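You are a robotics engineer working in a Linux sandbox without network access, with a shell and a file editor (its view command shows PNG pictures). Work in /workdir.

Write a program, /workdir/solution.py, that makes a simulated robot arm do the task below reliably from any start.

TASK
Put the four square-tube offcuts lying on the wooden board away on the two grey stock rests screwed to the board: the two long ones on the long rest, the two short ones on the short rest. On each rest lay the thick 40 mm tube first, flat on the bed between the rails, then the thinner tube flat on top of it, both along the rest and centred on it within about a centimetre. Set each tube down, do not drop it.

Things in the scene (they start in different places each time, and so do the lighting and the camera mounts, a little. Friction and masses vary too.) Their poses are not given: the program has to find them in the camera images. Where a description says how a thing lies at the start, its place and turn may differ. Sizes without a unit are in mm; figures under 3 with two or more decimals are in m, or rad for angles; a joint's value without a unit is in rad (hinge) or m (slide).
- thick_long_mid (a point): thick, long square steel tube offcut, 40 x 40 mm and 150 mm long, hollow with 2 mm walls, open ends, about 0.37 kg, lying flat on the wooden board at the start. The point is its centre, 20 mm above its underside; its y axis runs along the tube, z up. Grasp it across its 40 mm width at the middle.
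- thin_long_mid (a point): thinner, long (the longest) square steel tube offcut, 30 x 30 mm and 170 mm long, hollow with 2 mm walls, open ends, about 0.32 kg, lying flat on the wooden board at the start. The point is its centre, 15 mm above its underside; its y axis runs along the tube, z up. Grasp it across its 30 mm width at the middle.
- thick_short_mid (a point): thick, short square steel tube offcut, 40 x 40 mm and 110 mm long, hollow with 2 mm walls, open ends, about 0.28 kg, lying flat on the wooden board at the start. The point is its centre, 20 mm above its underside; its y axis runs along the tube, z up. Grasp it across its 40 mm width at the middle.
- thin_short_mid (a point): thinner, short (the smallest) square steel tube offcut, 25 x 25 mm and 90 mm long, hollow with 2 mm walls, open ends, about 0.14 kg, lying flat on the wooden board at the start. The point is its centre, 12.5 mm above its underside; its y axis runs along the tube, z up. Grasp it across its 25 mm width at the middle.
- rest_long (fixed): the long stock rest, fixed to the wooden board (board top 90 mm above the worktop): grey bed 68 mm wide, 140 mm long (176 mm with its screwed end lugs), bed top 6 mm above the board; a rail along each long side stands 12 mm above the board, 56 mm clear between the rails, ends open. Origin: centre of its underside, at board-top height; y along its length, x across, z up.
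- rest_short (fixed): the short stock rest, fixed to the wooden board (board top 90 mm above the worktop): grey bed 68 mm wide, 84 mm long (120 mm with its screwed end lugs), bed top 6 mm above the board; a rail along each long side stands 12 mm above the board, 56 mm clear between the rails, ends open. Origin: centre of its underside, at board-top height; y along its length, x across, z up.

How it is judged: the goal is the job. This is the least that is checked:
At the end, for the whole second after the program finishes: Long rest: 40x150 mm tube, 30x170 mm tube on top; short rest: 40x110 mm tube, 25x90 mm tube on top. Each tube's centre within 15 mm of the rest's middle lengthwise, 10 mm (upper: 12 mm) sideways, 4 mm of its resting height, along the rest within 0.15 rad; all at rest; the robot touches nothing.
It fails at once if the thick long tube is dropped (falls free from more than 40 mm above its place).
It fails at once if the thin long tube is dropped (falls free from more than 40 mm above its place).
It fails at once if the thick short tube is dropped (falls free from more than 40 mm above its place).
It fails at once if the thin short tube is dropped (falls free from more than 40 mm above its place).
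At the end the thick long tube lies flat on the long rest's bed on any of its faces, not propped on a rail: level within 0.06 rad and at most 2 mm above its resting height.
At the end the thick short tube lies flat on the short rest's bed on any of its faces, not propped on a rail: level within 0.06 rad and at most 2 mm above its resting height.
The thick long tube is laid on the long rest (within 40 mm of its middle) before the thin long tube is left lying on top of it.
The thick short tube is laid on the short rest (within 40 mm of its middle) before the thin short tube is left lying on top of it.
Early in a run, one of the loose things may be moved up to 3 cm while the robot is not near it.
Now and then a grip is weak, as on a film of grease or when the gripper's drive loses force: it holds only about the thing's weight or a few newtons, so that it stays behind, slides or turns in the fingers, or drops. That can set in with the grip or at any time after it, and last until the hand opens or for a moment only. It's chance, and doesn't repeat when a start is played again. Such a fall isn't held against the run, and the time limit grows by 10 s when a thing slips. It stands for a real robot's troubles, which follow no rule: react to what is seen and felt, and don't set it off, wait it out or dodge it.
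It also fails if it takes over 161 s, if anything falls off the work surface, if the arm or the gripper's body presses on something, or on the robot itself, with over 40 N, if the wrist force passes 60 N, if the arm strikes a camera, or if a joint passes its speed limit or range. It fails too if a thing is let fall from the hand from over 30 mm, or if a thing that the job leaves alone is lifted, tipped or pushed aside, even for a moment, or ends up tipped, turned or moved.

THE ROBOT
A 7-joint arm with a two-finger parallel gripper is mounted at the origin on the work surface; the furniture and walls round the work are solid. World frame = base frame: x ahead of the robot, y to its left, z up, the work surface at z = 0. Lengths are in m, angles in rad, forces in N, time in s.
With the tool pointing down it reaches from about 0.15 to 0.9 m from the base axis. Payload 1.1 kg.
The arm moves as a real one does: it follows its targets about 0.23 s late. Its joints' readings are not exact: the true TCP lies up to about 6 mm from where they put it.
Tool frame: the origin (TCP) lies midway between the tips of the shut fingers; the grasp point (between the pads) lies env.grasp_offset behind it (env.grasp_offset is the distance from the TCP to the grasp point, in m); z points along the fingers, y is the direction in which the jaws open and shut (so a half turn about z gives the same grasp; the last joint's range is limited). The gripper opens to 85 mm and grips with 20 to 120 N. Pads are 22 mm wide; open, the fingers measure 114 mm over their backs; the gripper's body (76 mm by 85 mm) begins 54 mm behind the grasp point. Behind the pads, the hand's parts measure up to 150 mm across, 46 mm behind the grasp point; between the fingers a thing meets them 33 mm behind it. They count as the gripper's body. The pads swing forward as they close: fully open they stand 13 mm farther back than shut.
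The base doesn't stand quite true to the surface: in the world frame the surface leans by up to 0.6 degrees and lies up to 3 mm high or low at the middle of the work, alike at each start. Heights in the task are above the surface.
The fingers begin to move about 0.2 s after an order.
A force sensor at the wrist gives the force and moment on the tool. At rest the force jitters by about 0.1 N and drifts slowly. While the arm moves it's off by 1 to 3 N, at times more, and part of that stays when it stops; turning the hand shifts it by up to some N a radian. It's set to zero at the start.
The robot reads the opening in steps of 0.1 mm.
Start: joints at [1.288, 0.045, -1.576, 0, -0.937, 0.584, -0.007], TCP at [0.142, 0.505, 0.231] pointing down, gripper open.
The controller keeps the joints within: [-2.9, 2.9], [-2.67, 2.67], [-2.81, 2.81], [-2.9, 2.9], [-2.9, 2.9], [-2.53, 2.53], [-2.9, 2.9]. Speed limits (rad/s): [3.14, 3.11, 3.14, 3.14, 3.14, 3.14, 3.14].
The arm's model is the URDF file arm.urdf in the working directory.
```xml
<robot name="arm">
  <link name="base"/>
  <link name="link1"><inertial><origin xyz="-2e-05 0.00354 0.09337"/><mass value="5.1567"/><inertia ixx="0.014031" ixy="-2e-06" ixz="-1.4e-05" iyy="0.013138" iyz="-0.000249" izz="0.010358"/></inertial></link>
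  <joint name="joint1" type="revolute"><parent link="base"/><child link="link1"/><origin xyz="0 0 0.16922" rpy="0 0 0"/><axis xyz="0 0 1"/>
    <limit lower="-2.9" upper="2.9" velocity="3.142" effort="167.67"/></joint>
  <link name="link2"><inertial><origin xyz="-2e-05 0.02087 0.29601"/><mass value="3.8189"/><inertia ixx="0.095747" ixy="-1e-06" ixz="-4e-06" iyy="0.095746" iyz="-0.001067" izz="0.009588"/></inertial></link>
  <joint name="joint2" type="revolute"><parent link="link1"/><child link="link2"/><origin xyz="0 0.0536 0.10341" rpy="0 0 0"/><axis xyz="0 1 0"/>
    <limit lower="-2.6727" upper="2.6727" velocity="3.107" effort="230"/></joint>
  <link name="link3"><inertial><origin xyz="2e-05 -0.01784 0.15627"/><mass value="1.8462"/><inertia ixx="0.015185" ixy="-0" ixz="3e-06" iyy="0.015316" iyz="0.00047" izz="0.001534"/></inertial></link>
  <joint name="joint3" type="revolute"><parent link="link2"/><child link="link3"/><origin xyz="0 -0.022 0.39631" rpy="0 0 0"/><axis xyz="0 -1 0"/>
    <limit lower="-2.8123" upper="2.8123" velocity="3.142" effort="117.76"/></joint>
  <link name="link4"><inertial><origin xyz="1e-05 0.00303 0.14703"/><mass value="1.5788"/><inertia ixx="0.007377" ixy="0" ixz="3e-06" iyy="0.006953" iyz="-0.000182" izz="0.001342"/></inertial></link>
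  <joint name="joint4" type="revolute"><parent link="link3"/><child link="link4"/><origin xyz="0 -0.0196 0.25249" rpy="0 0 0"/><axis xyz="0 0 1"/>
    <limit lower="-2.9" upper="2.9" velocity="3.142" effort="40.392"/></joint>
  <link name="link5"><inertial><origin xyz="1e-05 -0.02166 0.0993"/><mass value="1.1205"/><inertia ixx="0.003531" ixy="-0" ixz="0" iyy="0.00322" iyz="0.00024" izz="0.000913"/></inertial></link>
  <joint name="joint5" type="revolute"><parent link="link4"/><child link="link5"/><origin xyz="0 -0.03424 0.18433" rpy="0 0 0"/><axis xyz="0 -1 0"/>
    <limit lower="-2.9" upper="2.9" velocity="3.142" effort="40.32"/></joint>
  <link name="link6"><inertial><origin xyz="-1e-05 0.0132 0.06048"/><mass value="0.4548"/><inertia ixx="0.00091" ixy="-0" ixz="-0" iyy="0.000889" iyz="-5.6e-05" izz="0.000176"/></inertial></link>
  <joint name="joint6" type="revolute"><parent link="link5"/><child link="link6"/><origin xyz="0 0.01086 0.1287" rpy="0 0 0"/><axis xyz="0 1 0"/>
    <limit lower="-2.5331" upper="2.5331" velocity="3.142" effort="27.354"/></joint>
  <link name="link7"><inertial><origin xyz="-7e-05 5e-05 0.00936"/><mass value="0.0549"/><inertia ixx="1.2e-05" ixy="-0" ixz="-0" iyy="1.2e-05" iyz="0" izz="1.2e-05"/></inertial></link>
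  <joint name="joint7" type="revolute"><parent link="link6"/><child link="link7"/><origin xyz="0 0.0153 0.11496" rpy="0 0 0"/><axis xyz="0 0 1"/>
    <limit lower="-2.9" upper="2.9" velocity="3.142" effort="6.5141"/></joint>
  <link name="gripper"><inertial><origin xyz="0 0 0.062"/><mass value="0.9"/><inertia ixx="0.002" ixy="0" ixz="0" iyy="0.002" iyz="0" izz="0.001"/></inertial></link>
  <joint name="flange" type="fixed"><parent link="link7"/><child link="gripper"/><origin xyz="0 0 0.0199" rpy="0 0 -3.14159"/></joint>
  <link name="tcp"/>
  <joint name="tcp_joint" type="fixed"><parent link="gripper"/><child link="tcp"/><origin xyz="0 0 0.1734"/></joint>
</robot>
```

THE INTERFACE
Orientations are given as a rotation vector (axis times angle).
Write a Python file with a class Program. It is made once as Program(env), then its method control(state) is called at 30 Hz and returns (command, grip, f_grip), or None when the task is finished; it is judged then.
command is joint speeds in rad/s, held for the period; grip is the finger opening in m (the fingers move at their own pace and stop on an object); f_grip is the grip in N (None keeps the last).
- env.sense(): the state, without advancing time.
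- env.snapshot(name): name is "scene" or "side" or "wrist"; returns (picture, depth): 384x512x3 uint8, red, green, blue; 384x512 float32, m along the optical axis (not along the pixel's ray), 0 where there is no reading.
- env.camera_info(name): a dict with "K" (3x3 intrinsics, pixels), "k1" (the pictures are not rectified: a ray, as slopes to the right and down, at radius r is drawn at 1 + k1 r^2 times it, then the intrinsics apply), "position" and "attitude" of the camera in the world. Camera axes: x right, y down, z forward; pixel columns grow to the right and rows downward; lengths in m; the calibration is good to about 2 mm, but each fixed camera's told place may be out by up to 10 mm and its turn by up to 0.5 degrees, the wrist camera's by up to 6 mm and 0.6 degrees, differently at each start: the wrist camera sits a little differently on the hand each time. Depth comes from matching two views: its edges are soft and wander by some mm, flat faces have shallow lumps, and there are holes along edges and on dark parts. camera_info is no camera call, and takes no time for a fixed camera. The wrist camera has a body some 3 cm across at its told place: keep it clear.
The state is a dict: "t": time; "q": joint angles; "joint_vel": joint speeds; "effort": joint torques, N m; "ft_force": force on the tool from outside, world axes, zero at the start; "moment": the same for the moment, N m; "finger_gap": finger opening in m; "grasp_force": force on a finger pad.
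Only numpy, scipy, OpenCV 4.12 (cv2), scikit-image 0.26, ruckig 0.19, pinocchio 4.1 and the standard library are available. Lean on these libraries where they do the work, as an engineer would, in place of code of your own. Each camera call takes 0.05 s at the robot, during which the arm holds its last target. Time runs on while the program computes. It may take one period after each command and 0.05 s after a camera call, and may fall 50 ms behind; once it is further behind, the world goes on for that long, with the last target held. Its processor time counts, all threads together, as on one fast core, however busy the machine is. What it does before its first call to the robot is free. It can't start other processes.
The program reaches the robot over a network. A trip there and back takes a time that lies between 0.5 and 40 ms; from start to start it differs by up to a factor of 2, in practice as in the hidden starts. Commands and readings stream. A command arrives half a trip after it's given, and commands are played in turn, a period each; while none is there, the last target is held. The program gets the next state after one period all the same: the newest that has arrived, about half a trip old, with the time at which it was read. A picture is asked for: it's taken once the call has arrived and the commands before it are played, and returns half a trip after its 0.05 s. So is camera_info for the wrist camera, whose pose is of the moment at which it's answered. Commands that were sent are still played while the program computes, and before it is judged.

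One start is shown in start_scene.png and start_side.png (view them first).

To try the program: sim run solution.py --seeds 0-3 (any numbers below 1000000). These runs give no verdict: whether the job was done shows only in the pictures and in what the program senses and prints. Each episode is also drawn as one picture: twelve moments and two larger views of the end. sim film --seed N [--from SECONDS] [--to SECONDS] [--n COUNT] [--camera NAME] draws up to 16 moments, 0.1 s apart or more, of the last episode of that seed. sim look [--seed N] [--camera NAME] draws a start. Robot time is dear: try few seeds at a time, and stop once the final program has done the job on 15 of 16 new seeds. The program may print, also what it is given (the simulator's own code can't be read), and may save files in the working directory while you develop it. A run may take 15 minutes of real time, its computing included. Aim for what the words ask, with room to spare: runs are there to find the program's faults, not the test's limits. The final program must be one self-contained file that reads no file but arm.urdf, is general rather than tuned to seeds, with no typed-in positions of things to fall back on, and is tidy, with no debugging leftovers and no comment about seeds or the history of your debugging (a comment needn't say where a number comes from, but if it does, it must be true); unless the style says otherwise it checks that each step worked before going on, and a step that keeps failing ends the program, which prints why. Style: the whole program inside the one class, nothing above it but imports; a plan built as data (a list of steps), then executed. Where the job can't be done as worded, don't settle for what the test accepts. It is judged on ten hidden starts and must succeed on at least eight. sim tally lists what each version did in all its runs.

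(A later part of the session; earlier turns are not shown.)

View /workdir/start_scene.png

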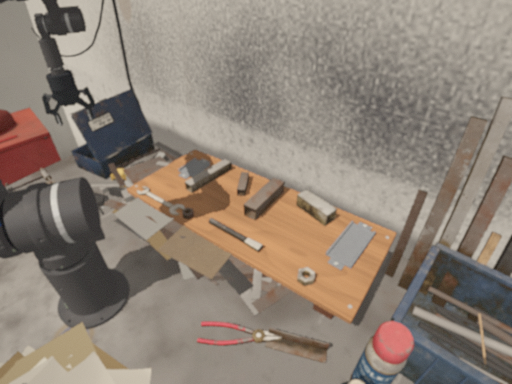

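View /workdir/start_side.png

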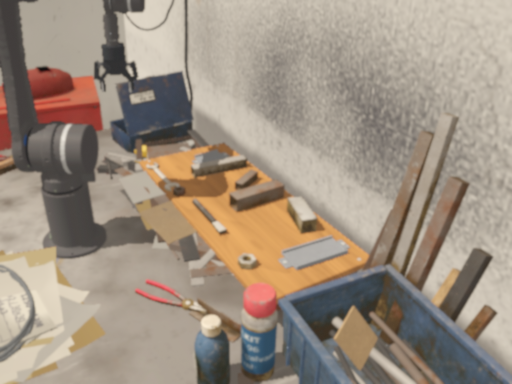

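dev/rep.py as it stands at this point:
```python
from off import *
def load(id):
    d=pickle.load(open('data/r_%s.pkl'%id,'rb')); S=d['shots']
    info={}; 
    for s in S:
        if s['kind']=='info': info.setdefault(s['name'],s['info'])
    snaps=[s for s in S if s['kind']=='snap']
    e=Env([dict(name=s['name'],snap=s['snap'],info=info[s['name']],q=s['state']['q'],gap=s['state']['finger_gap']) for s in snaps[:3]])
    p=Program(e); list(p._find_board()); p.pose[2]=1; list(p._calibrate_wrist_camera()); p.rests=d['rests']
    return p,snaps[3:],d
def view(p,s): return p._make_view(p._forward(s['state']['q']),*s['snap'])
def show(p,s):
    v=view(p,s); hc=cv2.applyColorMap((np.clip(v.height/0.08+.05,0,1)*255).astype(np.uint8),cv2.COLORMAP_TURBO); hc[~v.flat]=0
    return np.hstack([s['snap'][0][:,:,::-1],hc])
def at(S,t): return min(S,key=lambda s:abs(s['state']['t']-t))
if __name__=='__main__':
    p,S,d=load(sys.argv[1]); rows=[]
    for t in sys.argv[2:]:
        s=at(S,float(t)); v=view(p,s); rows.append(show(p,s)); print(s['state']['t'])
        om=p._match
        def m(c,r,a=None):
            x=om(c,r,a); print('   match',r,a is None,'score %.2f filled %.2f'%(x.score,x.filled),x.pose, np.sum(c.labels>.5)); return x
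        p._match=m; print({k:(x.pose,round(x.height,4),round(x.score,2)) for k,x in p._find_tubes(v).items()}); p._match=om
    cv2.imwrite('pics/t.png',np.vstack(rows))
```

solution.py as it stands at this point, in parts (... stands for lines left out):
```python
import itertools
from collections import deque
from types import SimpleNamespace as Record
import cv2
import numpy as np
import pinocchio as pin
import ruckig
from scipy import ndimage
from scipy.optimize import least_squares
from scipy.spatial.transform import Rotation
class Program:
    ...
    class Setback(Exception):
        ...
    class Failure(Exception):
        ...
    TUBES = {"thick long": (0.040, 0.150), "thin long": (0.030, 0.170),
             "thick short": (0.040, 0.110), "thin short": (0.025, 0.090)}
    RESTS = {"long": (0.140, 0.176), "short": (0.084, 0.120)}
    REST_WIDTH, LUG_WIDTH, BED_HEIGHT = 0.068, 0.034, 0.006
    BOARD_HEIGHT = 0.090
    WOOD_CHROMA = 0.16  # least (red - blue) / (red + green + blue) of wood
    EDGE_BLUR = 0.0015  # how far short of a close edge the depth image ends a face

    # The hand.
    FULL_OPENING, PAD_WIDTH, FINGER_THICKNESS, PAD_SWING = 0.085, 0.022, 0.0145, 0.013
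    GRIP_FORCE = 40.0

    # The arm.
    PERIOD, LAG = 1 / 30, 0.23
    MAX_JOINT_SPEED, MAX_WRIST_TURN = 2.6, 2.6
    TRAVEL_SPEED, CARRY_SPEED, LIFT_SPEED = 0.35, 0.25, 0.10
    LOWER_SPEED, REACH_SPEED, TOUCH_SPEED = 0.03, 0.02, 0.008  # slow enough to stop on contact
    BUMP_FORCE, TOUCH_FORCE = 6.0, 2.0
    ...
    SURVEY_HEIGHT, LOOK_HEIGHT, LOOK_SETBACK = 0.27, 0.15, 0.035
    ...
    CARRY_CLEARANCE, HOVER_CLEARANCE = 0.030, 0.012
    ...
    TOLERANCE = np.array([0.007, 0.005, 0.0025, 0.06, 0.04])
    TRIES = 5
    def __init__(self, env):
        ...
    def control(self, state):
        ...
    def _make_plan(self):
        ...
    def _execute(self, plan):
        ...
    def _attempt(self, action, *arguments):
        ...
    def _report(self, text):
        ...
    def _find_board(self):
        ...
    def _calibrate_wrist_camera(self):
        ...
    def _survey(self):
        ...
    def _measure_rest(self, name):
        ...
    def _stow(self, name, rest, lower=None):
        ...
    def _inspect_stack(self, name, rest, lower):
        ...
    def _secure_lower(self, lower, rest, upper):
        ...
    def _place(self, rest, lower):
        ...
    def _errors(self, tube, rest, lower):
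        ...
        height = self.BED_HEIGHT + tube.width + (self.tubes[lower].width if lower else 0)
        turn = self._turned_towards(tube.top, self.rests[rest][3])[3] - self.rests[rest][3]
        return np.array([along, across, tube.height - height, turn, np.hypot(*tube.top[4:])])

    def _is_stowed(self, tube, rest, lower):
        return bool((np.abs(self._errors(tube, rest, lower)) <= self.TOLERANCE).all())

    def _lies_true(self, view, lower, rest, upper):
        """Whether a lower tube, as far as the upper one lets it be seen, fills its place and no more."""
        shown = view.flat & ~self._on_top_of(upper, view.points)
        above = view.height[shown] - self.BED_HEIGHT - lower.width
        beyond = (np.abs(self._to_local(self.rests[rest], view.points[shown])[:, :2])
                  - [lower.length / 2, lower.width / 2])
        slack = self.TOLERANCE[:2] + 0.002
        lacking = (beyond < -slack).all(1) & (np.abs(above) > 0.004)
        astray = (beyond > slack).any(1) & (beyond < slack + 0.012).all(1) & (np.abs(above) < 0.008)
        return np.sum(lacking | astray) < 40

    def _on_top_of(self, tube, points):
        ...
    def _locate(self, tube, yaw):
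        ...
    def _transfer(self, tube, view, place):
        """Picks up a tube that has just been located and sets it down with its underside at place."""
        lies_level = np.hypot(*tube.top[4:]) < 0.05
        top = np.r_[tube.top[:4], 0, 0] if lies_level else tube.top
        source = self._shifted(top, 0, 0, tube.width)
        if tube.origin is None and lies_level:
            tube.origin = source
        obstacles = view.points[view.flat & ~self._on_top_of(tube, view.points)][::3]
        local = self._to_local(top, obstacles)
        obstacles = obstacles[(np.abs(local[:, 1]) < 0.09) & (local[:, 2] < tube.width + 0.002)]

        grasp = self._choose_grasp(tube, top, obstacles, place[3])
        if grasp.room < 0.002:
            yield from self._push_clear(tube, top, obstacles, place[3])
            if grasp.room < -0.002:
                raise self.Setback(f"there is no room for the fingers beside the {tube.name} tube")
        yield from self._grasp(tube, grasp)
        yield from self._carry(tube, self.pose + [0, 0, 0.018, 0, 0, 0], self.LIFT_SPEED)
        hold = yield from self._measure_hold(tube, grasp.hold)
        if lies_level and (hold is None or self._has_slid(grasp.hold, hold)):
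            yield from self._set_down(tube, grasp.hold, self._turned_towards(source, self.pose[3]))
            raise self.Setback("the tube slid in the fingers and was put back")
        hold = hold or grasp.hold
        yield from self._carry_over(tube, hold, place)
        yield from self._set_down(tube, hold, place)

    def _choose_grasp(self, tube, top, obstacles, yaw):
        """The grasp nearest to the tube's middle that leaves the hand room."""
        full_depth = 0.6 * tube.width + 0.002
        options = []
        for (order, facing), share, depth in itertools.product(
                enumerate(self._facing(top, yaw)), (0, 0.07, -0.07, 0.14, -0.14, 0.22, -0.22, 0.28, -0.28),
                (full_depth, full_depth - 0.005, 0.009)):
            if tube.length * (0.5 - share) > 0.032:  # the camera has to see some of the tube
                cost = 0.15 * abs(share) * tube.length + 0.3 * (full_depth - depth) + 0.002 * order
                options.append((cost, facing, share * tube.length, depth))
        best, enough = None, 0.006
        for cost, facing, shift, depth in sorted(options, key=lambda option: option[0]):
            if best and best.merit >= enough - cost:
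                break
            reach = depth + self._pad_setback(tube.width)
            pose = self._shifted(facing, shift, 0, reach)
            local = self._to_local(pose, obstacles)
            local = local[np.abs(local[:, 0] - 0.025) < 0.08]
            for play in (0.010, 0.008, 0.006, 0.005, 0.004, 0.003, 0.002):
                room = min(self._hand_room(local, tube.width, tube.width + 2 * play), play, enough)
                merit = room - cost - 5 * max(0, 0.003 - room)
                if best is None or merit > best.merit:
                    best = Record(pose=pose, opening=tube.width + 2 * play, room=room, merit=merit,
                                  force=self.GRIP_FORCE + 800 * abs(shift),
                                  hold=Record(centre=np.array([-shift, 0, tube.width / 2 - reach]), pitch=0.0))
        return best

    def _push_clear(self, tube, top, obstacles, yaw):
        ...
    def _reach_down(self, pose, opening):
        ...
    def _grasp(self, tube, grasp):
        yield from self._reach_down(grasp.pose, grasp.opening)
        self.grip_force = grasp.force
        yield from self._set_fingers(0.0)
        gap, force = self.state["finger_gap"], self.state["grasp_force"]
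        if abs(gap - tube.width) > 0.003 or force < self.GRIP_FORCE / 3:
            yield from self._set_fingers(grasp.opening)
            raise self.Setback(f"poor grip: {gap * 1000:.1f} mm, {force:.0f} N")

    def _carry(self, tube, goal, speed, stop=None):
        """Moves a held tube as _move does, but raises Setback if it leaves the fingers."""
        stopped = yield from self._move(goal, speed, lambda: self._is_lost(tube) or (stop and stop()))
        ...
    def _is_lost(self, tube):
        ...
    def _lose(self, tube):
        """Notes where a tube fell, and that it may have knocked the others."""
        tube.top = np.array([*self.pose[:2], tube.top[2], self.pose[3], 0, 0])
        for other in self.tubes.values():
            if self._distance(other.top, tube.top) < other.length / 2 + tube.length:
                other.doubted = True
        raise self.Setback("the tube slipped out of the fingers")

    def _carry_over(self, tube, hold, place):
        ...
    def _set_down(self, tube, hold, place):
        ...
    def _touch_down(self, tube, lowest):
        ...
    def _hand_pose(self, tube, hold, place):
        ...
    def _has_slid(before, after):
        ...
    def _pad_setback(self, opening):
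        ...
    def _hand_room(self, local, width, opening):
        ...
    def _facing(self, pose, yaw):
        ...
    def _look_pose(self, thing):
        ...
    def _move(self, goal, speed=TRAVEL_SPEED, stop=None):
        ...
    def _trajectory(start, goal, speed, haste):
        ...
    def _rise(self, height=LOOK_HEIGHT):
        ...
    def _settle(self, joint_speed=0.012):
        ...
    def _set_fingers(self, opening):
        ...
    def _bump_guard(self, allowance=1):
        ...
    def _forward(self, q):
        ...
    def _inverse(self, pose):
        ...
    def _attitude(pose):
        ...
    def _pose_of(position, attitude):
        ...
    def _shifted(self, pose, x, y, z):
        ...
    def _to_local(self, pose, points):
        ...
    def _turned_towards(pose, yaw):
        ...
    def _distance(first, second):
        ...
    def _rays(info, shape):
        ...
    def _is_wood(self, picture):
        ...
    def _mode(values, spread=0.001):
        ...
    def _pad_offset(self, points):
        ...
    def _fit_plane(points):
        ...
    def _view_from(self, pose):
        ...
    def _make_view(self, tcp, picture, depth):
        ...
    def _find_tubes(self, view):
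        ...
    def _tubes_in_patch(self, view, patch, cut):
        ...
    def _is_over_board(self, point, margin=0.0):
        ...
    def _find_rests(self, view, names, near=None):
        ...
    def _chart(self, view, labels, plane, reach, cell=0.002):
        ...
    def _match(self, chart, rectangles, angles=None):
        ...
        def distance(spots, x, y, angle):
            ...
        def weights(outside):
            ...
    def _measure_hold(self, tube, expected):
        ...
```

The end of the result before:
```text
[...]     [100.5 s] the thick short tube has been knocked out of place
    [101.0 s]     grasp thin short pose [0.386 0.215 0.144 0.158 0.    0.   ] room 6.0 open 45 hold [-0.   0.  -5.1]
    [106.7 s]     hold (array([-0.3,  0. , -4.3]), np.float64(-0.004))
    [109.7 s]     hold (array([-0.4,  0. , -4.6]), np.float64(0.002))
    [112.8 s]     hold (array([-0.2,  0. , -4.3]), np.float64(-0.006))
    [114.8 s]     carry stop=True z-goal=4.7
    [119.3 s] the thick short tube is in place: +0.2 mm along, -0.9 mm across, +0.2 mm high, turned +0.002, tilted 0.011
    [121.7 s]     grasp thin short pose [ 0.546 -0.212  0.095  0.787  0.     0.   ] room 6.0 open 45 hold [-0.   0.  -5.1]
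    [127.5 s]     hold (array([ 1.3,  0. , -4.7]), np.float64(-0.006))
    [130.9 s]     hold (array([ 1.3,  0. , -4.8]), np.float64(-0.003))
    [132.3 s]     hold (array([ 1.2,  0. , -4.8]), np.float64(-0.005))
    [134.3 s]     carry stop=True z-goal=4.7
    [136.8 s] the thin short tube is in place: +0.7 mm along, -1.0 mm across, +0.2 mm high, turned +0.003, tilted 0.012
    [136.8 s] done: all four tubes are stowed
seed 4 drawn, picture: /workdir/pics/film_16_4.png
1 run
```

```bash
cd /workdir; cat > dev/lt.py <<'E'
from rep import *
rows=[]
for id,t,lo,up,rest in [('216958441',100.4,'thick short','thin short','short'),('216958441',48.7,'thick short','thin short','short'),('215826971',85.4,'thick short','thin short','short'),('215826971',83.4,'thick long','thin long','long'),('215827046',97,'thick short','thin short','short'),('215827046',94.4,'thick long','thin long','long'),('215826977',88.5,'thick long','thin long','long'),('215826977',91.2,'thick short','thin short','short')]:
    p,S,d=load(id); s=at(S,t); v=view(p,s); upper=p.tubes[up]; lower=p.tubes[lo]; upper.top=p._find_tubes(v)[up].pose
    shown=v.flat&~p._on_top_of(upper,v.points); above=v.height-.006-.04
    beyond=np.abs(p._to_local(p.rests[rest],v.points)[...,:2])-[lower.length/2,.02]; slack=p.TOLERANCE[:2]+.002
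    la=shown&(beyond<-slack).all(2)&(abs(above)>.004); ay=shown&(beyond>slack).any(2)&(beyond<slack+.012).all(2)&(abs(above)<.008)
    print(la.sum(),ay.sum(),np.percentile(above[la],[0,25,50,75,100]) if la.any() else '',p._lies_true(v,lower,rest,upper))
    im=show(p,s); im[:,:512][la]=(0,0,255); im[:,:512][ay]=(255,0,0); rows.append(np.hstack([im[:300,170:370],im[:300,682:882]]))
cv2.imwrite('pics/t.png',cv2.resize(np.hstack(rows[:2]),None,fx=2,fy=2,interpolation=0))
E
python3 dev/lt.py
```

View /workdir/pics/t.png

```text
0 446  False
0 536  False
0 0  True
0 0  True
0 0  True
0 0  True
0 0  True
0 0  True
```

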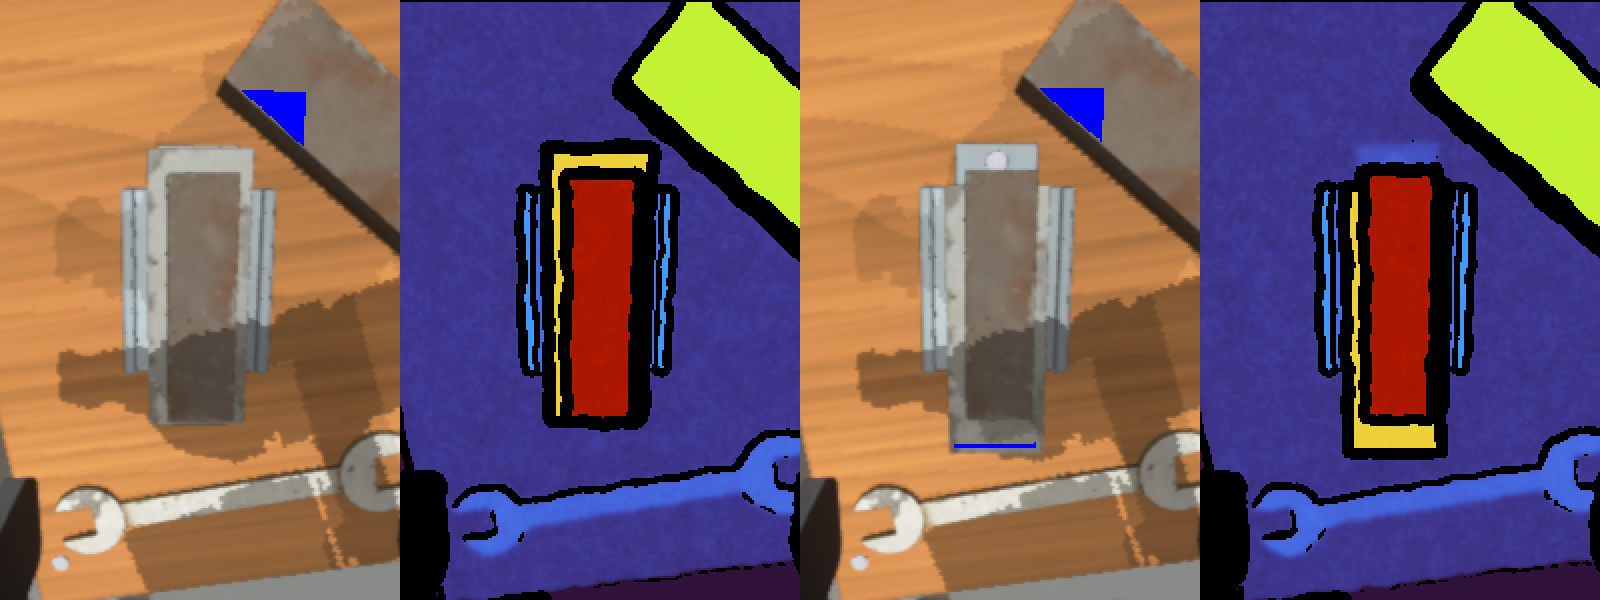

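```bash
cd /workdir; python3 - <<'E'
s=open('solution.py').read()
def rep(a,b):
    global s
    assert s.count(a)==1,(s.count(a),a)
    s=s.replace(a,b)
rep('''        slack = self.TOLERANCE[:2] + 0.002
        lacking = (beyond < -slack).all(1) & (np.abs(above) > 0.004)
        astray = (beyond > slack).any(1) & (beyond < slack + 0.012).all(1) & (np.abs(above) < 0.008)
''','''        slack, level = self.TOLERANCE[:2], np.abs(above) < 0.004
        lacking = ~level & (beyond < -slack).all(1)
        astray = level & (beyond > slack).any(1) & (beyond < slack + 0.012).all(1)
''')
rep('''        if lies_level and (hold is None or self._has_slid(grasp.hold, hold)):''','''        if lies_level and (hold is None or self._has_slid(grasp.hold, hold) or self._grip_is_weak()):''')
rep('"the tube slid in the fingers and was put back"','"the grip gave way, so the tube was put back"')
rep('''        gap, force = self.state["finger_gap"], self.state["grasp_force"]
        if abs(gap - tube.width) > 0.003 or force < self.GRIP_FORCE / 3:
            yield from self._set_fingers(grasp.opening)
            raise self.Setback(f"poor grip: {gap * 1000:.1f} mm, {force:.0f} N")
''','''        gap, force = self.state["finger_gap"], self.state["grasp_force"]
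        if abs(gap - tube.width) > 0.003 or self._grip_is_weak():
            yield from self._set_fingers(grasp.opening)
            raise self.Setback(f"poor grip: {gap * 1000:.1f} mm, {force:.0f} N")

    def _grip_is_weak(self):
        return self.state["grasp_force"] < self.GRIP_FORCE / 2
''')
rep('''            if self._distance(other.top, tube.top) < other.length / 2 + tube.length:
                other.doubted = True
''','''            other.doubted = True
''')
rep('''    TRIES = 5
''','''    TRIES = 6
''')
rep("force=self.GRIP_FORCE + 800 * abs(shift),","force=self.GRIP_FORCE + self.EXTRA_GRIP * abs(shift),")
rep("    GRIP_FORCE = 40.0\n","    GRIP_FORCE, EXTRA_GRIP = 40.0, 800.0  # N, and N more per m that a grasp is off the middle\n")
rep("def _lies_true(self, view, lower, rest, upper):\n        \"\"\"Whether a lower tube, as far as the upper one lets it be seen, fills its place and no more.\"\"\"","def _lies_true(self, view, lower, rest, upper):\n        \"\"\"Whether what shows of a lower tube past the upper one fills its place and no more.\"\"\"")
open('solution.py','w').write(s)
E
python3 dev/lt.py | awk '{print $NF}' | xargs; cat > dev/rs.py <<'E'
from rep import *
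for id in sys.argv[1:]:
    p,S,d=load(id); om=p._match; out=[]
    def m(c,r,a=None):
        x=om(c,r,a); out.append('%d:%.2f/%.2f(%.2f)'%(r[0][0]*1000,x.score,x.filled,x.pose[1])); return x
    p._match=m
    for s in S[:5]: p._find_rests(view(p,s),['long','short']); out.append('|')
    print(' '.join(out))
E
python3 dev/rs.py 216958441 216659362 216490098 215826977 215674504; cat solution.py
```

```text
True False True True True True True True
140:0.66/0.76(0.21) 84:0.99/1.21(0.21) | 140:0.68/1.13(-0.32) 84:0.83/1.21(0.21) | 140:0.98/1.13(-0.32) 84:0.33/0.92(-0.15) | 140:0.60/0.81(0.21) 84:0.99/1.21(0.21) | 140:0.99/1.12(-0.32) 84:0.27/1.21(-0.32) |
140:0.99/1.13(0.15) 84:0.33/0.90(0.23) | 140:0.94/1.13(0.15) 84:0.92/1.21(-0.19) | 140:0.64/0.75(-0.19) 84:0.98/1.21(-0.19) | 140:0.65/0.74(-0.20) 84:1.00/1.21(-0.19) | 140:1.00/1.13(0.15) 84:0.33/1.01(0.23) |
140:0.64/0.76(0.27) 84:0.96/1.21(0.27) | 140:0.82/1.12(-0.32) 84:0.61/1.21(0.27) | 140:0.98/1.12(-0.33) 84:0.33/1.00(-0.09) | 140:0.67/0.76(0.27) 84:0.99/1.22(0.27) | 140:0.99/1.11(-0.33) 84:0.28/1.21(-0.33) |
140:0.97/1.13(0.27) 84:0.33/0.92(0.13) | 140:0.54/0.75(-0.29) 84:0.87/1.21(-0.29) | 140:0.63/0.99(-0.29) 84:0.98/1.21(-0.29) | 140:0.64/0.73(-0.29) 84:0.99/1.21(-0.29) | 140:0.99/1.13(0.27) 84:0.34/1.10(0.12) |
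140:0.66/0.74(0.26) 84:0.99/1.21(0.26) | 140:0.88/1.12(-0.27) 84:0.71/1.21(0.25) | 140:0.99/1.12(-0.27) 84:0.31/1.21(-0.27) | 140:0.65/0.73(0.26) 84:0.99/1.21(0.26) | 140:0.99/1.12(-0.27) 84:0.23/1.21(-0.27) |
import itertools
from collections import deque
from types import SimpleNamespace as Record

import cv2
import numpy as np
import pinocchio as pin
import ruckig
from scipy import ndimage
from scipy.optimize import least_squares
from scipy.spatial.transform import Rotation


class Program:
    """Stacks four square-tube offcuts on two stock rests.

    The fixed cameras find the board and what stands round it; all else is measured with the
    wrist camera, which is first calibrated on the finger pads. The job is a list of steps
    (_make_plan). Each step is a generator of joint speeds that checks its own result and raises
    Setback if it has to be tried again.

    A pose is [x, y, z, yaw, pitch, roll]. With all angles zero, its x axis points ahead and its
    z axis down. A tube's or a rest's x axis runs along it, as the hand's does when it grasps.
    """

    class Setback(Exception):
        """A step did not work and may be tried again."""

    class Failure(Exception):
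        """The job cannot go on."""

    # The things: tubes as (width, length), rests as (bed length, length over the lugs).
    TUBES = {"thick long": (0.040, 0.150), "thin long": (0.030, 0.170),
             "thick short": (0.040, 0.110), "thin short": (0.025, 0.090)}
    RESTS = {"long": (0.140, 0.176), "short": (0.084, 0.120)}
    REST_WIDTH, LUG_WIDTH, BED_HEIGHT = 0.068, 0.034, 0.006
    BOARD_HEIGHT = 0.090
    WOOD_CHROMA = 0.16  # least (red - blue) / (red + green + blue) of wood
    EDGE_BLUR = 0.0015  # how far short of a close edge the depth image ends a face

    # The hand.
    FULL_OPENING, PAD_WIDTH, FINGER_THICKNESS, PAD_SWING = 0.085, 0.022, 0.0145, 0.013
    GRIP_FORCE, EXTRA_GRIP = 40.0, 800.0  # N, and N more per m that a grasp is off the middle

    # The arm.
    PERIOD, LAG = 1 / 30, 0.23
    MAX_JOINT_SPEED, MAX_WRIST_TURN = 2.6, 2.6
    TRAVEL_SPEED, CARRY_SPEED, LIFT_SPEED = 0.35, 0.25, 0.10
    LOWER_SPEED, REACH_SPEED, TOUCH_SPEED = 0.03, 0.02, 0.008  # slow enough to stop on contact
    BUMP_FORCE, TOUCH_FORCE = 6.0, 2.0

    # Heights of the TCP above the board, and how far it stands back from what it looks at.
    SURVEY_HEIGHT, LOOK_HEIGHT, LOOK_SETBACK = 0.27, 0.15, 0.035
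    # Room under a carried tube, and under one that is about to be set down.
    CARRY_CLEARANCE, HOVER_CLEARANCE = 0.030, 0.012

    # A tube counts as stowed within these errors: along, across, height, turn, tilt.
    TOLERANCE = np.array([0.007, 0.005, 0.0025, 0.06, 0.04])
    TRIES = 6

    def __init__(self, env):
        self.model = pin.buildModelFromUrdf("arm.urdf")
        self.data = self.model.createData()
        self.tcp_frame = self.model.getFrameId("tcp")
        self.env = env
        self.state = env.sense()
        self.forces = deque([self.state["ft_force"]], maxlen=5)
        self.q_target = np.array(self.state["q"], float)
        self.posture = self.q_target.copy()
        start = self._forward(self.q_target)
        self.pose = self._pose_of(start.translation, start.rotation)
        self.opening, self.grip_force = self.FULL_OPENING, self.GRIP_FORCE

        self.wrist = None         # lens and mount of the wrist camera
        self.board = None         # its middle, the yaw that faces across it, its size
        self.surroundings = None  # points of the tall things round the board
        self.rests = {}           # name -> pose of the middle of its bed
        self.tubes = {name: Record(name=name, width=width, length=length, top=None, height=None,
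                                   origin=None, doubted=False)
                      for name, (width, length) in self.TUBES.items()}
        self.survey_lanes = itertools.cycle((0.01, 0.04, -0.03))  # each search looks from a new line
        self.speeds = self._execute(self._make_plan())

    def control(self, state):
        self.state = state
        self.forces.append(state["ft_force"])
        speeds = next(self.speeds, None)
        return None if speeds is None else (speeds, self.opening, self.grip_force)

    # ------------------------------------------------------------------ the plan

    def _make_plan(self):
        """The steps as (action, arguments). The tallest stack is built last."""
        return [
            (self._find_board, ()),
            (self._calibrate_wrist_camera, ()),
            (self._survey, ()),
            (self._measure_rest, ("short",)),
            (self._measure_rest, ("long",)),
            (self._stow, ("thick long", "long")),
            (self._stow, ("thick short", "short")),
            (self._stow, ("thin short", "short", "thick short")),
            (self._stow, ("thin long", "long", "thick long")),
            (self._inspect_stack, ("thin long", "long", "thick long")),
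            (self._inspect_stack, ("thin short", "short", "thick short")),
        ]

    def _execute(self, plan):
        try:
            for action, arguments in plan:
                yield from self._attempt(action, *arguments)
            self._report("done: all four tubes are stowed")
        except self.Failure as failure:
            self._report(f"giving up: {failure}")

    def _attempt(self, action, *arguments):
        label = f"{action.__name__.strip('_').replace('_', ' ')} {' / '.join(arguments)}".strip()
        for _ in range(self.TRIES):
            try:
                yield from action(*arguments)
                return
            except self.Setback as setback:
                self._report(f"{label}: {setback}")
                yield from self._rise()
        raise self.Failure(f"'{label}' failed {self.TRIES} times")

    def _report(self, text):
        print(f"[{self.state['t']:5.1f} s] {text}")

    # ------------------------------------------------------------------ the steps

    def _find_board(self):
        """Finds the board, and the tall things round it, with the fixed cameras."""
        yield from self._settle()
        wood, everything = [], []
        for name in ("scene", "side"):
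            info = self.env.camera_info(name)
            picture, depth = self.env.snapshot(name)
            seen = depth > 0
            points = Rotation.from_rotvec(info["attitude"]).apply(
                self._rays(info, depth.shape)[seen] * depth[seen, None]) + info["position"]
            level = np.abs(points[:, 2] - self.BOARD_HEIGHT) < 0.015
            wood.append(points[level & self._is_wood(picture)[seen], :2])
            everything.append(points[::3])
        wood, everything = np.vstack(wood), np.vstack(everything)
        if len(wood) < 2000:
            raise self.Setback("the board is not in view")
        cells = ((wood - wood.min(0)) / 0.01).astype(int)
        counts = np.zeros(cells.max(0) + 1)
        np.add.at(counts, tuple(cells.T), 1)
        regions = ndimage.label(counts >= 2)[0][tuple(cells.T)]
        wood = wood[regions == np.bincount(regions[regions > 0]).argmax()]
        middle, size, angle = cv2.minAreaRect(wood.astype(np.float32))
        yaw = np.radians(angle) + (np.pi / 2 if size[0] > size[1] else 0)
        yaw += np.pi * np.round((np.arctan2(middle[1], middle[0]) - yaw) / np.pi)
        self.board = Record(pose=np.array([*middle, self.BOARD_HEIGHT, yaw, 0, 0]),
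                            size=np.sort(size))
        local = self._to_local(self.board.pose, everything)
        near = (np.abs(local[:, :2]) < self.board.size / 2 + 0.13).all(1)
        self.surroundings = everything[near & (local[:, 2] < -0.07)]

    def _calibrate_wrist_camera(self):
        """Shifts the camera's told mount so that the open pads are seen where they must be."""
        self.opening = self.FULL_OPENING
        yield from self._rise(self.SURVEY_HEIGHT)
        yield from self._settle()
        info = self.env.camera_info("wrist")
        told = pin.SE3(Rotation.from_rotvec(info["attitude"]).as_matrix(),
                       np.array(info["position"], float))
        mount = self._forward(self.state["q"]).actInv(told)
        depth = self.env.snapshot("wrist")[1]
        rays = self._rays(info, depth.shape)
        points = (rays * depth[..., None])[depth > 0] @ mount.rotation.T + mount.translation
        mount.translation = mount.translation - self._pad_offset(points)
        self.wrist = Record(K=info["K"], k1=info["k1"], rays=rays, mount=mount)

    def _survey(self):
        """Looks over the whole board for the tubes, and for the rests if they are not known."""
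        lane = next(self.survey_lanes)
        stations = [self._shifted(self.board.pose, lane, share * self.board.size[1], -self.SURVEY_HEIGHT)
                    for share in (-0.3, 0, 0.3)]
        if self._distance(stations[-1], self.pose) < self._distance(stations[0], self.pose):
            stations.reverse()
        wanted = [name for name in self.RESTS if name not in self.rests]
        best = {}
        for station in stations:
            view = yield from self._view_from(station)
            sightings = {**self._find_tubes(view), **self._find_rests(view, wanted)}
            for name, sighting in sightings.items():
                if name not in best or sighting.score > best[name].score:
                    best[name] = sighting
        for name, sighting in best.items():
            if name in self.tubes:
                self.tubes[name].top, self.tubes[name].height = sighting.pose, sighting.height
            else:
                self.rests[name] = sighting.pose
        missing = [f"{name} tube" for name, tube in self.tubes.items() if tube.top is None]
        missing += [f"{name} rest" for name in self.RESTS if name not in self.rests]
        if missing:
            raise self.Setback("not found: " + ", ".join(missing))

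    def _measure_rest(self, name):
        """Measures a rest from close by, with the hand turned as it will be to lay the tubes."""
        rough = self.rests[name]
        rough = self._facing(rough, np.arctan2(rough[1], rough[0]))[0]
        view = yield from self._view_from(self._look_pose(rough))
        sighting = self._find_rests(view, [name], rough).get(name)
        if sighting is None:
            del self.rests[name]
            yield from self._attempt(self._survey)
            raise self.Setback("the rest is not where it was seen")
        self.rests[name] = self._turned_towards(sighting.pose, rough[3])

    def _stow(self, name, rest, lower=None):
        """Brings a tube to its place on a rest, or on the lower tube there, unless it lies there."""
        tube = self.tubes[name]
        place = self._place(rest, lower)
        view = yield from self._locate(tube, place[3])
        if lower and self.tubes[lower].doubted:
            yield from self._secure_lower(self.tubes[lower], rest, tube)
            view = yield from self._locate(tube, place[3])
        if not self._is_stowed(tube, rest, lower):
            yield from self._transfer(tube, view, place)
            yield from self._locate(tube, place[3])
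        errors = self._errors(tube, rest, lower)
        text = ("{:+.1f} mm along, {:+.1f} mm across, {:+.1f} mm high, ".format(*errors[:3] * 1000)
                + "turned {:+.3f}, tilted {:.3f}".format(*errors[3:]))
        if not self._is_stowed(tube, rest, lower):
            raise self.Setback(f"it lies badly: {text}")
        tube.doubted = False
        self._report(f"the {name} tube is in place: {text}")

    def _inspect_stack(self, name, rest, lower):
        """Takes a last look at both tubes of a stack and puts right what is out of place."""
        self.tubes[lower].doubted = True
        yield from self._stow(name, rest, lower)

    def _secure_lower(self, lower, rest, upper):
        """Checks a lower tube and stows it again if need be, first taking the upper one off it."""
        view = yield from self._view_from(self._look_pose(self.rests[rest]))
        if not self._lies_true(view, lower, rest, upper):
            self._report(f"the {lower.name} tube has been knocked out of place")
            if upper.origin is not None and upper.height > upper.width + 0.004:
                view = yield from self._locate(upper, self.pose[3])
                yield from self._transfer(upper, view, self._facing(upper.origin, self.pose[3])[0])
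            yield from self._attempt(self._stow, lower.name, rest)
        lower.doubted = False

    # ------------------------------------------------------------------ where tubes belong

    def _place(self, rest, lower):
        """The pose of the middle of a stowed tube's underside."""
        return self._shifted(self.rests[rest], 0, 0, -self.tubes[lower].width if lower else 0)

    def _errors(self, tube, rest, lower):
        centre = self._shifted(tube.top, 0, 0, tube.width / 2)
        along, across, _ = self._to_local(self.rests[rest], centre[:3])
        height = self.BED_HEIGHT + tube.width + (self.tubes[lower].width if lower else 0)
        turn = self._turned_towards(tube.top, self.rests[rest][3])[3] - self.rests[rest][3]
        return np.array([along, across, tube.height - height, turn, np.hypot(*tube.top[4:])])

    def _is_stowed(self, tube, rest, lower):
        return bool((np.abs(self._errors(tube, rest, lower)) <= self.TOLERANCE).all())

    def _lies_true(self, view, lower, rest, upper):
        """Whether what shows of a lower tube past the upper one fills its place and no more."""
        shown = view.flat & ~self._on_top_of(upper, view.points)
        above = view.height[shown] - self.BED_HEIGHT - lower.width
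        beyond = (np.abs(self._to_local(self.rests[rest], view.points[shown])[:, :2])
                  - [lower.length / 2, lower.width / 2])
        slack, level = self.TOLERANCE[:2], np.abs(above) < 0.004
        lacking = ~level & (beyond < -slack).all(1)
        astray = level & (beyond > slack).any(1) & (beyond < slack + 0.012).all(1)
        return np.sum(lacking | astray) < 40

    def _on_top_of(self, tube, points):
        """Which points belong to a tube's top face or its blurred edges."""
< truncated lines 284-588 >
...),
                          share @ (self.posture - q)]
            jacobian = pin.computeFrameJacobian(self.model, self.data, q, self.tcp_frame,
                                                pin.LOCAL_WORLD_ALIGNED)
            q += np.linalg.solve(np.vstack([jacobian, share]), error)
        if (np.abs(q) > self.model.upperPositionLimit - 0.03).any() or np.abs(q - self.q_target).max() > 0.5:
            raise self.Failure(f"the arm cannot reach {np.round(pose, 3)}")
        return q

    # ------------------------------------------------------------------ poses

    @staticmethod
    def _attitude(pose):
        return pin.rpy.rpyToMatrix(pose[5], pose[4], pose[3]) * [1, -1, -1]

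    @staticmethod
    def _pose_of(position, attitude):
        return np.r_[position, pin.rpy.matrixToRpy(attitude * [1, -1, -1])[::-1]]

    def _shifted(self, pose, x, y, z):
        return np.r_[pose[:3] + self._attitude(pose) @ [x, y, z], pose[3:]]

    def _to_local(self, pose, points):
        return (points - pose[:3]) @ self._attitude(pose)

    @staticmethod
    def _turned_towards(pose, yaw):
        """The pose after as many half turns about its z axis as bring it nearest to yaw."""
        turns = round((yaw - pose[3]) / np.pi)
        return np.r_[pose[:3], pose[3] + turns * np.pi, pose[4:] * (-1) ** turns]

    @staticmethod
    def _distance(first, second):
        return np.linalg.norm(first[:2] - second[:2])

    # ------------------------------------------------------------------ seeing

    @staticmethod
    def _rays(info, shape):
        """Each pixel's ray in the camera frame, of unit depth."""
        pixels = np.dstack(np.meshgrid(np.arange(shape[1]), np.arange(shape[0]))).astype(float)
        slopes = cv2.undistortPoints(pixels.reshape(-1, 1, 2), np.array(info["K"], float),
                                     np.array([info["k1"], 0, 0, 0]))
        return np.dstack([slopes.reshape(*shape, 2), np.ones(shape)])

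    def _is_wood(self, picture):
        colour = picture.astype(np.float32)
        return colour[..., 0] - colour[..., 2] > self.WOOD_CHROMA * (colour.sum(2) + 10)

    @staticmethod
    def _mode(values, spread=0.001):
        """The middle of the densest cluster of values."""
        values = np.sort(values)
        ends = np.searchsorted(values, values + 2 * spread)
        first = np.argmax(ends - np.arange(len(values)))
        return np.median(values[first:ends[first]])

    def _pad_offset(self, points):
        """How far from their true place the open pads appear in points (tool frame)."""
        half, back = self.state["finger_gap"] / 2, -self.PAD_SWING - 2 * self.env.grasp_offset
        offset = np.zeros(3)
        for axis in (1, 0, 2, 1, 0, 2):
            x, y, z = (points - offset).T
            readings = []
            for side in (1, -1):
                outside = side * y - half
                beside = (z > back + 0.008) & (z < back + 0.028)
                if axis == 1:    # the gripping face
                    values = side * outside[beside & (np.abs(x) < 0.008) & (np.abs(outside) < 0.010)]
                elif axis == 0:  # the edge that faces the camera
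                    values = x[beside & (np.abs(outside - 0.003) < 0.002) & (np.abs(x) < 0.022)]
                    values = values - self.PAD_WIDTH / 2
                else:            # the end that faces the wrist
                    values = z[(np.abs(outside - 0.001) < 0.002) & (np.abs(x - 0.005) < 0.004)
                               & (np.abs(z - back) < 0.009)] - back
                if len(values) >= 15:
                    readings.append(self._mode(values))
            if not readings:
                raise self.Setback("the finger pads are not seen")
            offset[axis] += np.mean(readings)
        if np.abs(offset).max() > 0.011:
            raise self.Setback("the finger pads are not seen where they could be")
        return offset

    @staticmethod
    def _fit_plane(points):
        """A point on, and the upward normal of, the plane through most of the points."""
        kept = points
        for limit in (0.006, 0.003, 0.0015, 0.0015):
            centre = kept.mean(0)
            normal = np.linalg.eigh(np.cov(kept.T))[1][:, 0]
            distance = np.abs((points - centre) @ normal)
            kept = points[distance <= max(limit, np.median(distance))]
        return centre, normal * np.sign(normal[2])

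    def _view_from(self, pose):
        """Takes the empty hand to pose and returns what the wrist camera sees there."""
        if self._distance(pose, self.pose) > 0.05:
            yield from self._rise(self.LOOK_HEIGHT - 0.03)
        self.opening = self.FULL_OPENING
        yield from self._move(pose)
        yield from self._settle()
        return self._make_view(self._forward(self.state["q"]), *self.env.snapshot("wrist"))

    def _make_view(self, tcp, picture, depth):
        """Per pixel: world point, height above the board, and whether it is wood or faces up."""
        camera = tcp * self.wrist.mount
        known = (depth > 0).astype(np.float32)
        weight = cv2.GaussianBlur(known, (0, 0), 1.0)
        depth = cv2.GaussianBlur(depth, (0, 0), 1.0) / np.maximum(weight, 1e-6)
        points = (self.wrist.rays * depth[..., None]) @ camera.rotation.T + camera.translation
        square = np.ones((5, 5), np.uint8)
        hand = cv2.dilate((known * (depth < 0.16)).astype(np.uint8), square) > 0
        unknown = hand | (cv2.dilate((weight < 0.05).astype(np.uint8), square[:3, :3]) > 0)
        normals = np.cross(cv2.Sobel(points, -1, 1, 0), cv2.Sobel(points, -1, 0, 1))
        flat = ~unknown & (np.abs(normals[..., 2]) > 0.72 * np.linalg.norm(normals, axis=2))
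        wood = self._is_wood(picture)
        board = points[flat & wood & (np.abs(points[..., 2] - self.BOARD_HEIGHT) < 0.016)]
        if len(board) < 2000:
            raise self.Setback("the wrist camera does not see the board")
        centre, normal = self._fit_plane(board[::10])
        return Record(camera=camera, points=points, height=(points - centre) @ normal, hand=hand,
                      unknown=unknown, flat=flat, wood=wood, board_point=centre, board_normal=normal)

    def _find_tubes(self, view):
        """Sightings, by name, of the tubes whose top faces are wholly in view."""
        patches, count = ndimage.label(view.flat & (view.height > 0.015) & (view.height < 0.12))
        rim = np.pad(view.hand[3:-3, 3:-3], 3, constant_values=True)
        cut = set(np.unique(patches[cv2.dilate(rim.astype(np.uint8), np.ones((3, 3), np.uint8)) > 0]))
        sizes = np.bincount(patches.ravel())
        found = {}
        for index in range(1, count + 1):
            if sizes[index] > 500:
                for name, sighting in self._tubes_in_patch(view, patches == index, index in cut).items():
                    if name not in found or sighting.score > found[name].score:
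                        found[name] = sighting
        return found

    def _tubes_in_patch(self, view, patch, cut):
        """Explains an upward-facing patch as one tube's top, or as several that touch.

        If the patch is cut by the picture's edge or the hand, both ends of a tube have to be seen.
        """
        centre, normal = self._fit_plane(view.points[patch])
        if normal[2] < 0.7 or not self._is_over_board(centre):
            return {}
        plane = np.r_[centre, 0, np.arctan2(normal[0], normal[2]), -np.arcsin(normal[1])]
        above = (view.points - centre) @ normal
        grown = cv2.dilate(patch.astype(np.uint8), np.ones((9, 9), np.uint8)) > 0
        labels = np.where(view.unknown | (above > 0.008), 0, np.where(grown & (above > -0.008), 1, -1))
        reach = np.abs(self._to_local(plane, view.points[patch])[:, :2]).max(0) + 0.02
        chart = self._chart(view, labels, plane, reach)
        spots = chart.spots[chart.labels > 0.5]
        if len(spots) < 100:
            return {}
        _, size, angle = cv2.minAreaRect(spots.astype(np.float32))
        angles = None
        if len(spots) * chart.cell ** 2 > 0.85 * size[0] * size[1]:
            angles = [np.radians(angle + (90 if size[0] < size[1] else 0))]

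        found = {}
        for name, (width, length) in self.TUBES.items():
            if np.sum(chart.labels > 0.5) * chart.cell ** 2 < 0.8 * width * length:
                continue
            match = self._match(chart, [(length, width)], angles)
            height = (match.pose[:3] - view.board_point) @ view.board_normal
            x, y, _ = np.moveaxis(self._to_local(match.pose, chart.world), 2, 0)
            ends = [chart.labels[(np.abs(x - way * (length / 2 + 0.006)) < 0.003) & (np.abs(y) < width / 2)]
                    for way in (1, -1)]
            if cut and not all(end.sum() < -0.5 * end.size for end in ends):
                continue
            if match.filled > 0.9 and match.score > 0.55 and height > width - 0.004:
                found[name] = Record(pose=match.pose, height=height, score=match.score)
                chart.labels[match.distance < 0.001] = -1
        return found if cut or np.sum(chart.labels > 0.5) < 0.15 * len(spots) else {}

    def _is_over_board(self, point, margin=0.0):
        return (np.abs(self._to_local(self.board.pose, point)[:2]) < self.board.size / 2 - margin).all()

    def _find_rests(self, view, names, near=None):
        """Sightings, by name, of rests: low grey outlines on the wood, anywhere or near a pose."""
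        if not names:
            return {}
        low = ~view.unknown & (np.abs(view.height - 0.005) < 0.011)
        labels = np.where(low & view.wood, -1, np.where(low & (view.height > 0.0015), 1, 0))
        plane = (self.board.pose if near is None else near).copy()
        plane[2] += self.BED_HEIGHT - (plane[:3] - view.board_point) @ view.board_normal
        reach = self.board.size / 2 + 0.02 if near is None else np.array([0.12, 0.07])
        chart = self._chart(view, labels, plane, reach)
        found = {}
        for name in names:
            bed, overall = self.RESTS[name]
            match = self._match(chart, [(bed, self.REST_WIDTH), (overall, self.LUG_WIDTH)],
                                None if near is None else [0.0])
            if match.score > 0.72 and match.filled > 0.9:
                match.pose[2] += self.BED_HEIGHT - (match.pose[:3] - view.board_point) @ view.board_normal
                found[name] = match
                chart.labels[match.distance < 0.003] = 0
        return found

    def _chart(self, view, labels, plane, reach, cell=0.002):
        """Maps pixel labels (1 inside, -1 outside, 0 unknown) onto a grid in a pose's xy plane."""
        spots = np.dstack(np.meshgrid(*(np.arange(-half, half, cell) for half in reach)))
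        world = plane[:3] + spots @ self._attitude(plane)[:, :2].T
        seen = (world - view.camera.translation) @ view.camera.rotation
        slopes = seen[..., :2] / seen[..., 2:]
        slopes *= 1 + self.wrist.k1 * (slopes ** 2).sum(2, keepdims=True)
        pixels = slopes * np.diag(self.wrist.K)[:2] + self.wrist.K[:2, 2]
        smooth = cv2.GaussianBlur(labels.astype(np.float32), (0, 0), 0.7)
        return Record(plane=plane, spots=spots, world=world, cell=cell,
                      labels=cv2.remap(smooth, pixels.astype(np.float32), None, cv2.INTER_LINEAR))

    def _match(self, chart, rectangles, angles=None):
        """Fits an outline, a union of centred rectangles, to a chart: a search, then a refinement."""
        def distance(spots, x, y, angle):
            cos, sin = np.cos(angle), np.sin(angle)
            local = np.abs((spots - [x, y]) @ np.array([[cos, -sin], [sin, cos]]))
            return np.minimum.reduce([np.maximum(local[..., 0] - length / 2, local[..., 1] - width / 2)
                                      for length, width in rectangles])

        def weights(outside):
            inner, ring = outside < -0.001, (outside > 0.002) & (outside < 0.009)
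            return (inner / max(inner.sum(), 1) - ring / max(ring.sum(), 1)).astype(np.float32) / 2

        steps = int((np.max(rectangles) / 2 + 0.015) / chart.cell)
        window = np.dstack(np.meshgrid(*[np.arange(-steps, steps + 1) * chart.cell] * 2))
        guesses = []
        for angle in np.radians(np.arange(0, 180, 5)) if angles is None else angles:
            scores = cv2.filter2D(chart.labels, -1, weights(distance(window, 0, 0, angle)),
                                  borderType=cv2.BORDER_CONSTANT)
            _, score, _, (column, row) = cv2.minMaxLoc(scores)
            guesses.append((score, *chart.spots[row, column], angle))
        guess = max(guesses)[1:]
        edge = (np.abs(distance(chart.spots, *guess)) < 0.010) & (chart.labels != 0)
        if edge.sum() > 20:
            spots, labels = chart.spots[edge], chart.labels[edge]
            guess = least_squares(lambda fit: np.tanh(distance(spots, *fit) / 0.002) + labels,
                                  guess, x_scale=[0.001, 0.001, 0.02], max_nfev=20).x
        outside = distance(chart.spots, *guess)
        attitude = self._attitude(chart.plane) @ pin.rpy.rpyToMatrix(0, 0, guess[2])
        return Record(pose=self._pose_of(self._shifted(chart.plane, *guess[:2], 0)[:3], attitude),
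                      score=float((weights(outside) * chart.labels).sum()), distance=outside,
                      filled=np.sum(chart.labels[outside < 0] > -0.5) * chart.cell ** 2 / np.prod(rectangles[0]))

    def _measure_hold(self, tube, expected):
        """The held tube's centre (tool frame) and pitch in the hand, or None if it is not seen."""
        yield from self._settle(0.03)
        depth = self.env.snapshot("wrist")[1]
        if self._is_lost(tube):
            self._lose(tube)
        mount = self.wrist.mount
        x, y, z = np.moveaxis((self.wrist.rays * depth[..., None]) @ mount.rotation.T + mount.translation, 2, 0)
        strip = (depth > 0) & (np.abs(y) < tube.width / 2 - 0.005) & (x > 0.021)
        on_top = strip & (x < 0.030) & (z < 0.02)
        for limit, extent in ((0.002, 0.035), (0.002, 0.05), (0.0015, 0.08), (0.0015, 1), (0.003, 1)):
            if on_top.sum() < 50:
                return None
            slope, level = np.polyfit(x[on_top], z[on_top], 1)
            on_top = strip & (np.abs(z - slope * x - level) < limit) & (x < extent)
        parts = ndimage.label(ndimage.binary_dilation(on_top))[0]
        on_top &= parts == np.bincount(parts[on_top]).argmax()
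        along, down = np.array([[1, 0, slope], [-slope, 0, 1]]) / np.hypot(1, slope)
        end = np.percentile(x[on_top], 99.7) + self.EDGE_BLUR
        centre = [end, 0, slope * end + level] - along * tube.length / 2 + down * tube.width / 2
        if on_top[:3].any():  # the tube's end is out of the picture
            centre += along * max(0, (expected.centre - centre) @ along)
        if abs(centre[0]) > 0.4 * tube.length or abs(slope) > 1.2:
            return None
        return Record(centre=centre, pitch=np.arctan(slope))
```

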